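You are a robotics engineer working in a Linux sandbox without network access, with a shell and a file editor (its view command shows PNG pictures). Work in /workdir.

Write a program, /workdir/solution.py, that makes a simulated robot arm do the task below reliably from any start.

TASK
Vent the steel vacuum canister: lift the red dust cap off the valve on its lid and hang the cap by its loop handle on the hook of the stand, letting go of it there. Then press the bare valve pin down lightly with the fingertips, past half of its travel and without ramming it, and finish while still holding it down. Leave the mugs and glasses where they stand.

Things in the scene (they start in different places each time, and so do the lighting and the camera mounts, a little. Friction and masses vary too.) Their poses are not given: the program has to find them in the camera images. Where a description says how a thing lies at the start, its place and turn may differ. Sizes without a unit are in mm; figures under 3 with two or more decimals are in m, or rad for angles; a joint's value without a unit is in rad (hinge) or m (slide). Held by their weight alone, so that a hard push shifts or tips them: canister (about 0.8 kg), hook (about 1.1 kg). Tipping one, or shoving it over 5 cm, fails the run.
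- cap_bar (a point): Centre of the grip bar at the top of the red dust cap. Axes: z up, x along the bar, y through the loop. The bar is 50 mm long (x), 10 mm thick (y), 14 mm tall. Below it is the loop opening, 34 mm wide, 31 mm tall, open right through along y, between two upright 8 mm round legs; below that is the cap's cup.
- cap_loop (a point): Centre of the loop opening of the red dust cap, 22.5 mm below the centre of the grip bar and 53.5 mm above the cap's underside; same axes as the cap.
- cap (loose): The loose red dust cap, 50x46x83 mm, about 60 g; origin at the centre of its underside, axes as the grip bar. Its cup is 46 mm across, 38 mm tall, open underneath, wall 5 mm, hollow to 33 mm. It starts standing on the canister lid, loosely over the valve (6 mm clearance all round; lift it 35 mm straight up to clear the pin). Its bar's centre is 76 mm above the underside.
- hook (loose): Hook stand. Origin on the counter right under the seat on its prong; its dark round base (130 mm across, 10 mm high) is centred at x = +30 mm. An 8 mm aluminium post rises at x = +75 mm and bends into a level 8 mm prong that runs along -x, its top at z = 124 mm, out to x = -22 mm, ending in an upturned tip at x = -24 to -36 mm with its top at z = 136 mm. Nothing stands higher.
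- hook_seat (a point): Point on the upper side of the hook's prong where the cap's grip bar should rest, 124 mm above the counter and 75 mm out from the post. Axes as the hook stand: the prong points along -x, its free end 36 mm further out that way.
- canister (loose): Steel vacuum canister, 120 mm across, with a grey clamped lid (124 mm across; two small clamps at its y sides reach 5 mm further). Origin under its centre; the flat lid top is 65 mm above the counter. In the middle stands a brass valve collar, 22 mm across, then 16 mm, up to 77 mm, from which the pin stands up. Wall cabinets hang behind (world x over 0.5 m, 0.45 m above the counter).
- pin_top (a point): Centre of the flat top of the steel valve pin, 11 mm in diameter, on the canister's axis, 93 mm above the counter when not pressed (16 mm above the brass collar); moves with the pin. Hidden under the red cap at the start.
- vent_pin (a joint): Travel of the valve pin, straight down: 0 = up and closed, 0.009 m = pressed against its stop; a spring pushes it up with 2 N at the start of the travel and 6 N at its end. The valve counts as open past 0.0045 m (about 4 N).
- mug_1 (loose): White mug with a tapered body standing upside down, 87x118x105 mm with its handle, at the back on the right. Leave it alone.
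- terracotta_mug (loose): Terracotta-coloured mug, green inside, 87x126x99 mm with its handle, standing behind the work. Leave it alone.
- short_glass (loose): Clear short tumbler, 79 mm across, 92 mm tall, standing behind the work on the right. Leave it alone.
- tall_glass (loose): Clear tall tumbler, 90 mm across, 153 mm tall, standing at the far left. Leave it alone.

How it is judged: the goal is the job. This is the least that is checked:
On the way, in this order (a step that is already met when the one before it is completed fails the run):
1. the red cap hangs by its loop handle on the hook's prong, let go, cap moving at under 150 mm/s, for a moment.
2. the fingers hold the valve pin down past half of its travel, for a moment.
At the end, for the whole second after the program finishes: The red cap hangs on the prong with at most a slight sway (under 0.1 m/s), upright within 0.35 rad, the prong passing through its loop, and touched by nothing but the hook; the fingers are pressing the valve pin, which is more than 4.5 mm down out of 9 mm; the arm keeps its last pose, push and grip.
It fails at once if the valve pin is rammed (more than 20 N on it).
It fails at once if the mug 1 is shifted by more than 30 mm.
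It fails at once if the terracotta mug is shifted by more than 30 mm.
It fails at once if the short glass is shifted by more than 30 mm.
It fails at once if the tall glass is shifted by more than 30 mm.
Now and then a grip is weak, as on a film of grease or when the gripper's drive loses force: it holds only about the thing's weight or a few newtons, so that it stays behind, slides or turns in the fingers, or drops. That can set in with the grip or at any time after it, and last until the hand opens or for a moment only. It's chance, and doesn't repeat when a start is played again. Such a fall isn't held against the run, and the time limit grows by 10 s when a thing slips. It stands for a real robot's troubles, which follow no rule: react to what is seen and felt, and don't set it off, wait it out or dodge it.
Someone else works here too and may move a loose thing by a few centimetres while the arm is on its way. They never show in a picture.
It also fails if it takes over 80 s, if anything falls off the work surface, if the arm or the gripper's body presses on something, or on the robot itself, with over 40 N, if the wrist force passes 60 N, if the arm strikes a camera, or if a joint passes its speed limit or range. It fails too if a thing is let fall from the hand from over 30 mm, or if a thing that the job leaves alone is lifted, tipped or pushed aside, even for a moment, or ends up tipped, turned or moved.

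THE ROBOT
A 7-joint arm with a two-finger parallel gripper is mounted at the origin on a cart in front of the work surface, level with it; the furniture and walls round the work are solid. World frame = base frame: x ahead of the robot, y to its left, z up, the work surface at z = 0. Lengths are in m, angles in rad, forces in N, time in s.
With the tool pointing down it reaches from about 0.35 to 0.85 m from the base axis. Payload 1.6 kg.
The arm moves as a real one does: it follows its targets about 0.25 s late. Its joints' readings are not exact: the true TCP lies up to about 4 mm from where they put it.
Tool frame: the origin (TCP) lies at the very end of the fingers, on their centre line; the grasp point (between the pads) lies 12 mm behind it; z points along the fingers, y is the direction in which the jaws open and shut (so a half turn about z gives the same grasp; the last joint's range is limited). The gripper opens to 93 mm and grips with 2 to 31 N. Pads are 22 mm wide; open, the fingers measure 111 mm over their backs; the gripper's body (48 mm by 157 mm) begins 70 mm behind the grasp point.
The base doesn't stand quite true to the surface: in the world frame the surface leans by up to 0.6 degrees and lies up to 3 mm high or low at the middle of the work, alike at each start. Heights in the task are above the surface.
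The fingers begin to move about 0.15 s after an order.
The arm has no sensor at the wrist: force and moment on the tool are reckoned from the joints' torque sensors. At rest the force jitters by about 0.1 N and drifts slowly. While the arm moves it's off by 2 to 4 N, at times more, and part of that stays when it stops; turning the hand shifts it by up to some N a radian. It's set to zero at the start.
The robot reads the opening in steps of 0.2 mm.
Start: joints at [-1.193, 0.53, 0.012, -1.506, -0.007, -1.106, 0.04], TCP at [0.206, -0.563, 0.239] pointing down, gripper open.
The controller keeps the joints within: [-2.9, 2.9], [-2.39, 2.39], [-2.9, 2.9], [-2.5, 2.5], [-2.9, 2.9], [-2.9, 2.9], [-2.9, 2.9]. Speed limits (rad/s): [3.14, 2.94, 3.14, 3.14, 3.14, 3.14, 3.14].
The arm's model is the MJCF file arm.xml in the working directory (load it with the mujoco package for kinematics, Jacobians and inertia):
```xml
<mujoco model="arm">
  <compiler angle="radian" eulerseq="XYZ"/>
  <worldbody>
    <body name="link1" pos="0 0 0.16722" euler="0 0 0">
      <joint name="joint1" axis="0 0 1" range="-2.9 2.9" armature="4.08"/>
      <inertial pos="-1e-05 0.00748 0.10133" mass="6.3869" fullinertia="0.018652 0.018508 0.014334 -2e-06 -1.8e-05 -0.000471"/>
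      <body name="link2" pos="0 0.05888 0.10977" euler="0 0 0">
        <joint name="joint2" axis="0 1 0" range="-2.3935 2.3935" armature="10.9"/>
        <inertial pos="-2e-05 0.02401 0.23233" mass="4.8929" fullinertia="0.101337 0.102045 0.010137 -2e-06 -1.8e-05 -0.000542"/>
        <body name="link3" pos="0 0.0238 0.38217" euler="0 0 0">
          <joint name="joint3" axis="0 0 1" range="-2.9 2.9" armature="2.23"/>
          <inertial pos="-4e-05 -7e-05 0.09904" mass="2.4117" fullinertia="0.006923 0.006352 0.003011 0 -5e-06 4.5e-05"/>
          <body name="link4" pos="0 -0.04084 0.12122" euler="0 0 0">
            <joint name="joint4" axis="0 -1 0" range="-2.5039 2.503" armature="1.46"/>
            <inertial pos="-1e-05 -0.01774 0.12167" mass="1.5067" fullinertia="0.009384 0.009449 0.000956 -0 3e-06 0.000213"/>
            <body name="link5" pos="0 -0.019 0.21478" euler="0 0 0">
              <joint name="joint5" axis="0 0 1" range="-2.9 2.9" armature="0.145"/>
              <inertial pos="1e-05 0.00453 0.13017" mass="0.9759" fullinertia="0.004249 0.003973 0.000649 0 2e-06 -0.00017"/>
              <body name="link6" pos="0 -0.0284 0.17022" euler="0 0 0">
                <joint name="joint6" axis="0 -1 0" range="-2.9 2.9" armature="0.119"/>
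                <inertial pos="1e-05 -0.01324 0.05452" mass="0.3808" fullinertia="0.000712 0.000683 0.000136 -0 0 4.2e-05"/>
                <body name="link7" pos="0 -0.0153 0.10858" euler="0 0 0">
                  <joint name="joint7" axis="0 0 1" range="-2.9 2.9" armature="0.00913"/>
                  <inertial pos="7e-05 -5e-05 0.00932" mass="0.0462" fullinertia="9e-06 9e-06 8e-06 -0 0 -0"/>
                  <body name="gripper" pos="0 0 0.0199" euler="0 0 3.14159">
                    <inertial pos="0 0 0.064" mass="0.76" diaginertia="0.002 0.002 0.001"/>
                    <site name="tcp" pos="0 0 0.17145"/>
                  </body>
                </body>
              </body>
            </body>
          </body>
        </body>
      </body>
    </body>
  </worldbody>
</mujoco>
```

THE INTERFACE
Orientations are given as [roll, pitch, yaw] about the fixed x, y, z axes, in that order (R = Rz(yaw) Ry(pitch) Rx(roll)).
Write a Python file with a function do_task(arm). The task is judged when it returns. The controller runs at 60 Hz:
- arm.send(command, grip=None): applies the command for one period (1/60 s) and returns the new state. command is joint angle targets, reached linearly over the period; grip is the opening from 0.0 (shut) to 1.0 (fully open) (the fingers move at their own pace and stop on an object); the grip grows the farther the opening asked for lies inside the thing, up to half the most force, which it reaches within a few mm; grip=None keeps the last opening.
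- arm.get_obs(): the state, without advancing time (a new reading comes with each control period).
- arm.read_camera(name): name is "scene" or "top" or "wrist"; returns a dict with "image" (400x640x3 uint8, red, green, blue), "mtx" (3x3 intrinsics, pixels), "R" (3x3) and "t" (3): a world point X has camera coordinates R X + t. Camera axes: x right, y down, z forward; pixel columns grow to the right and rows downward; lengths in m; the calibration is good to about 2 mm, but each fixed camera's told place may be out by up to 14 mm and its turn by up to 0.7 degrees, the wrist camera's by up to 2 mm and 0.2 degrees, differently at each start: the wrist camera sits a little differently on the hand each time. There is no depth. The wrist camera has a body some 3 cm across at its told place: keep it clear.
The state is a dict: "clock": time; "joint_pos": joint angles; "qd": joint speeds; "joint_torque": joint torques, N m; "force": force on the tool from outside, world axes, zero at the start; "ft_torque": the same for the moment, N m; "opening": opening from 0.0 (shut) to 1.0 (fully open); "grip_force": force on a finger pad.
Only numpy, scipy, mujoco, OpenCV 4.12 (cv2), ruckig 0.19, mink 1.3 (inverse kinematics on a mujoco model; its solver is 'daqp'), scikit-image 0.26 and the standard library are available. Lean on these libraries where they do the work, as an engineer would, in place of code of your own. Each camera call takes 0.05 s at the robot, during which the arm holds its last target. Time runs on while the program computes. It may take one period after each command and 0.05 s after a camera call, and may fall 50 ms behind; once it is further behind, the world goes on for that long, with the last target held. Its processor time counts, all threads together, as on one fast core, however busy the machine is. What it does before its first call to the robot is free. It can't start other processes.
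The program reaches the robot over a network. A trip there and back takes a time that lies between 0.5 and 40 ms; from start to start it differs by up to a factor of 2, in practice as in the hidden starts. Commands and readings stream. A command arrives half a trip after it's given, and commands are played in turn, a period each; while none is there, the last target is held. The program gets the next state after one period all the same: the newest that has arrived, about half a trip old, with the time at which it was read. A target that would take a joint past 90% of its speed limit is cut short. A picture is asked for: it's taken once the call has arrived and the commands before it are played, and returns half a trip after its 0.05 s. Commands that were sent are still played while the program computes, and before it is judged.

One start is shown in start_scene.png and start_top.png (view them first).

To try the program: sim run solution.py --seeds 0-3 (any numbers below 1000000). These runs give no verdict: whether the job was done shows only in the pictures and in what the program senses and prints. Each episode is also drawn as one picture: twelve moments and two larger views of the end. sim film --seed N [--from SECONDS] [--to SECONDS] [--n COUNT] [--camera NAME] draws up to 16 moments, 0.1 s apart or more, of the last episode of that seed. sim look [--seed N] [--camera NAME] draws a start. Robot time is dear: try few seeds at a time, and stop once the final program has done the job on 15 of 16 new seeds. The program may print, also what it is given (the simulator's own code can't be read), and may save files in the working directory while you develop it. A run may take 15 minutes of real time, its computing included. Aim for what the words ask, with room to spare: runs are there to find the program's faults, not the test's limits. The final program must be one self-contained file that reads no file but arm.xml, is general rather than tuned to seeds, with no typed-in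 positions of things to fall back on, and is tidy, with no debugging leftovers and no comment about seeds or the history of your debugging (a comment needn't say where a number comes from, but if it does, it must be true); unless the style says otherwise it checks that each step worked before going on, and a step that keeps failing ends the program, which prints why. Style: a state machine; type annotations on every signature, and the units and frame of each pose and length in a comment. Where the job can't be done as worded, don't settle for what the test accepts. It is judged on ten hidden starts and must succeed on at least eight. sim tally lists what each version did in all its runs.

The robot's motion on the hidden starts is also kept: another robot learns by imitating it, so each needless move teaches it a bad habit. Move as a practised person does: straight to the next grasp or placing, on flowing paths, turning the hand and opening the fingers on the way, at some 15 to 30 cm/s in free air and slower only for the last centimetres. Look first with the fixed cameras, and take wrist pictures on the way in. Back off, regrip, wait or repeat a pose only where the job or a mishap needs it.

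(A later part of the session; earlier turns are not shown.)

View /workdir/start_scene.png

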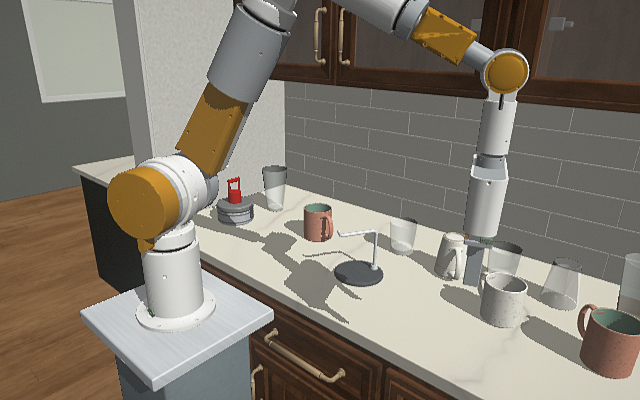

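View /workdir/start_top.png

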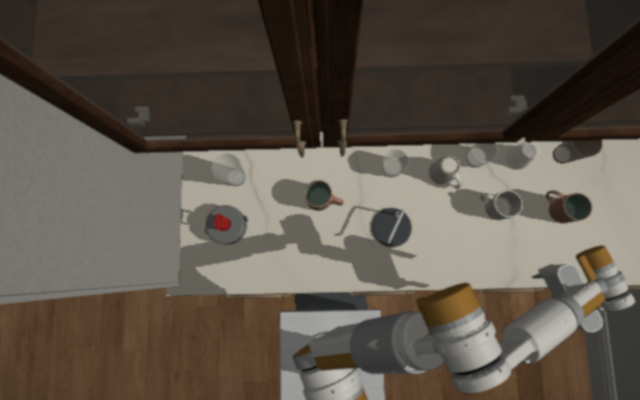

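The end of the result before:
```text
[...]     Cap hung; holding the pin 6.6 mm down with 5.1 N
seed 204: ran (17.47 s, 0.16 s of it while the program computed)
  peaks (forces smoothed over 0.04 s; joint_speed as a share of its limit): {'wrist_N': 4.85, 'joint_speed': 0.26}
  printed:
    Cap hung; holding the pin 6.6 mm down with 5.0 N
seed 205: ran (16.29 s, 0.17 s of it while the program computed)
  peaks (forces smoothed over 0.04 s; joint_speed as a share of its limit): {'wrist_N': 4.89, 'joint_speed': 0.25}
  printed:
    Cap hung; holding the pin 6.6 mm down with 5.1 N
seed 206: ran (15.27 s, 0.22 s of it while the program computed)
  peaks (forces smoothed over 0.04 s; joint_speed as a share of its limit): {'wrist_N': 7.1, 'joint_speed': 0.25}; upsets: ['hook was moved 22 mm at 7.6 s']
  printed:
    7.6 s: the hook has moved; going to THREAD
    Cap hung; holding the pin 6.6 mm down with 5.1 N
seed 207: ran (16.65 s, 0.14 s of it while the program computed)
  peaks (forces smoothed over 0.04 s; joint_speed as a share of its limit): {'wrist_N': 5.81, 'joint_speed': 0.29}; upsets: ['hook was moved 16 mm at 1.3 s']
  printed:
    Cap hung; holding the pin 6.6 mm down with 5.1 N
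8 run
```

```bash
cd /workdir; sim run solution.py --seeds 208-215 | grep -v drawn; python - <<'E'
import cv2,glob,numpy as np
ims=[]
for s in range(200,216):
    im=cv2.imread(glob.glob(f'pics/film_*_{s}.png')[0]);a=np.hstack([cv2.resize(im[450:675,900:1200][50:170,60:240],(240,160),interpolation=cv2.INTER_CUBIC),cv2.resize(im[860:1020,220:460],(240,160))])
    b=cv2.resize(im[850:1010,730:1070],(480,226),interpolation=cv2.INTER_CUBIC);o=np.vstack([a,b]);cv2.putText(o,str(s),(3,18),0,.6,(0,255,0),2);ims.append(o)
cv2.imwrite('a.png',np.vstack([np.hstack(ims[i:i+4]) for i in range(0,16,4)]))
E
```

View /workdir/a.png

```text
seed 208: ran (15.24 s, 0.1 s of it while the program computed)
  peaks (forces smoothed over 0.04 s; joint_speed as a share of its limit): {'wrist_N': 5.69, 'joint_speed': 0.23}
  printed:
    5.3 s: the cap slips; going to CHECK_GRIP
    Cap hung; holding the pin 6.6 mm down with 5.0 N
seed 209: ran (14.07 s, 0.08 s of it while the program computed)
  peaks (forces smoothed over 0.04 s; joint_speed as a share of its limit): {'wrist_N': 5.87, 'joint_speed': 0.37}
  printed:
    Cap hung; holding the pin 6.6 mm down with 5.1 N
seed 210: ran (16.47 s, 0.25 s of it while the program computed)
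  peaks (forces smoothed over 0.04 s; joint_speed as a share of its limit): {'wrist_N': 5.47, 'joint_speed': 0.24}; upsets: ['hook was moved 23 mm at 6.5 s']
  printed:
    7.5 s: the hook has moved; going to THREAD
    Cap hung; holding the pin 6.6 mm down with 5.0 N
seed 211: ran (15.72 s, 0.26 s of it while the program computed)
  peaks (forces smoothed over 0.04 s; joint_speed as a share of its limit): {'wrist_N': 8.83, 'joint_speed': 0.27}; upsets: ['hook was moved 22 mm at 7.2 s']
  printed:
    Cap hung; holding the pin 6.6 mm down with 5.1 N
seed 212: ran (14.7 s, 0.2 s of it while the program computed)
  peaks (forces smoothed over 0.04 s; joint_speed as a share of its limit): {'wrist_N': 5.95, 'joint_speed': 0.33}
  printed:
    Cap hung; holding the pin 6.6 mm down with 5.0 N
seed 213: ran (14.87 s, 0.14 s of it while the program computed)
  peaks (forces smoothed over 0.04 s; joint_speed as a share of its limit): {'wrist_N': 7.03, 'joint_speed': 0.34}
  printed:
    Cap hung; holding the pin 6.6 mm down with 5.1 N
seed 214: ran (14.94 s, 0.15 s of it while the program computed)
  peaks (forces smoothed over 0.04 s; joint_speed as a share of its limit): {'wrist_N': 6.76, 'joint_speed': 0.37}; upsets: ['hook was moved 24 mm at 1.8 s']
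  printed:
    Cap hung; holding the pin 6.6 mm down with 5.1 N
seed 215: ran (17.28 s, 0.16 s of it while the program computed)
  peaks (forces smoothed over 0.04 s; joint_speed as a share of its limit): {'wrist_N': 6.61, 'joint_speed': 0.26}; upsets: ['hook was moved 25 mm at 1.2 s']
  printed:
    Cap hung; holding the pin 6.6 mm down with 5.1 N
8 run
```

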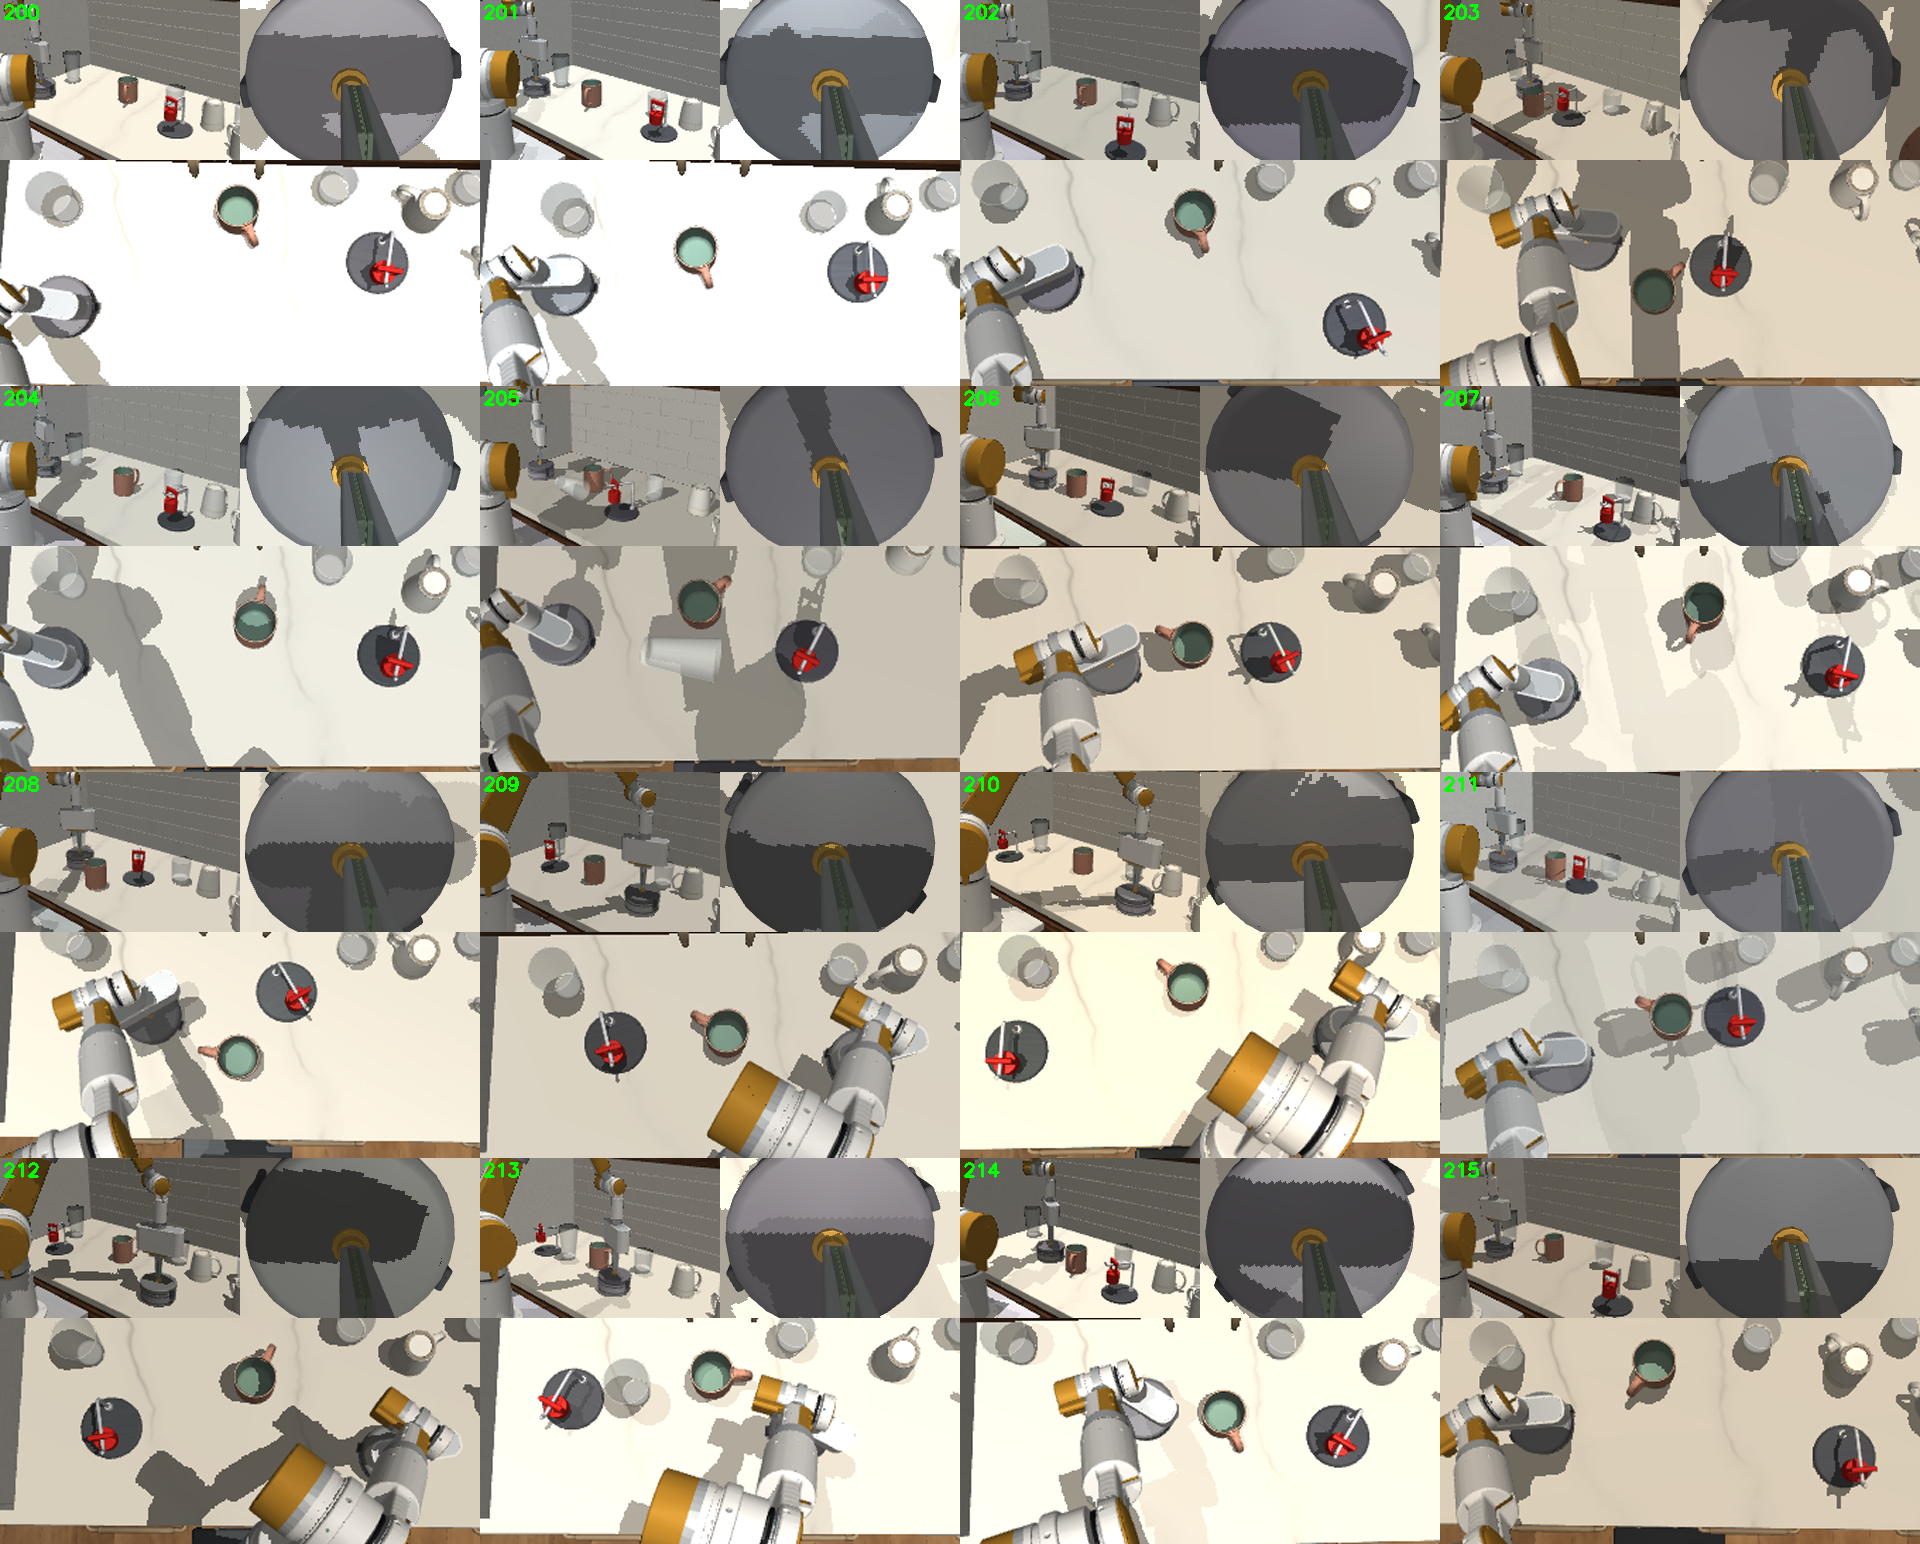

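```bash
cd /workdir; sim film --seed 205 --from 4.5 --to 9 --n 12; mkdir -p lk; for s in $(seq 300 359) 205 213 203 208; do p=$(sim look --seed $s --camera top | grep -o '/workdir.*png'); mv $p lk/$s.png; done; python - <<'E'
import cv2,numpy as np
S=list(range(300,360))+[205,213,203,208];ims=[]
for s in S:
    im=cv2.imread(f'lk/{s}.png')[125:305,170:480];im=cv2.resize(im,None,fx=1.5,fy=1.4,interpolation=cv2.INTER_CUBIC);cv2.putText(im,str(s),(3,245),0,.6,(0,255,0),2);ims.append(im)
for n,o in(('a',0),('b',32)): cv2.imwrite(n+'.png',np.vstack([np.hstack(ims[o+i:o+i+4]) for i in range(0,32,4)]))
E
ls pics | grep part
```

View /workdir/a.png

View /workdir/b.png

```text
picture: /workdir/pics/part_1_205.png
part_0_2.png
part_1_205.png
```

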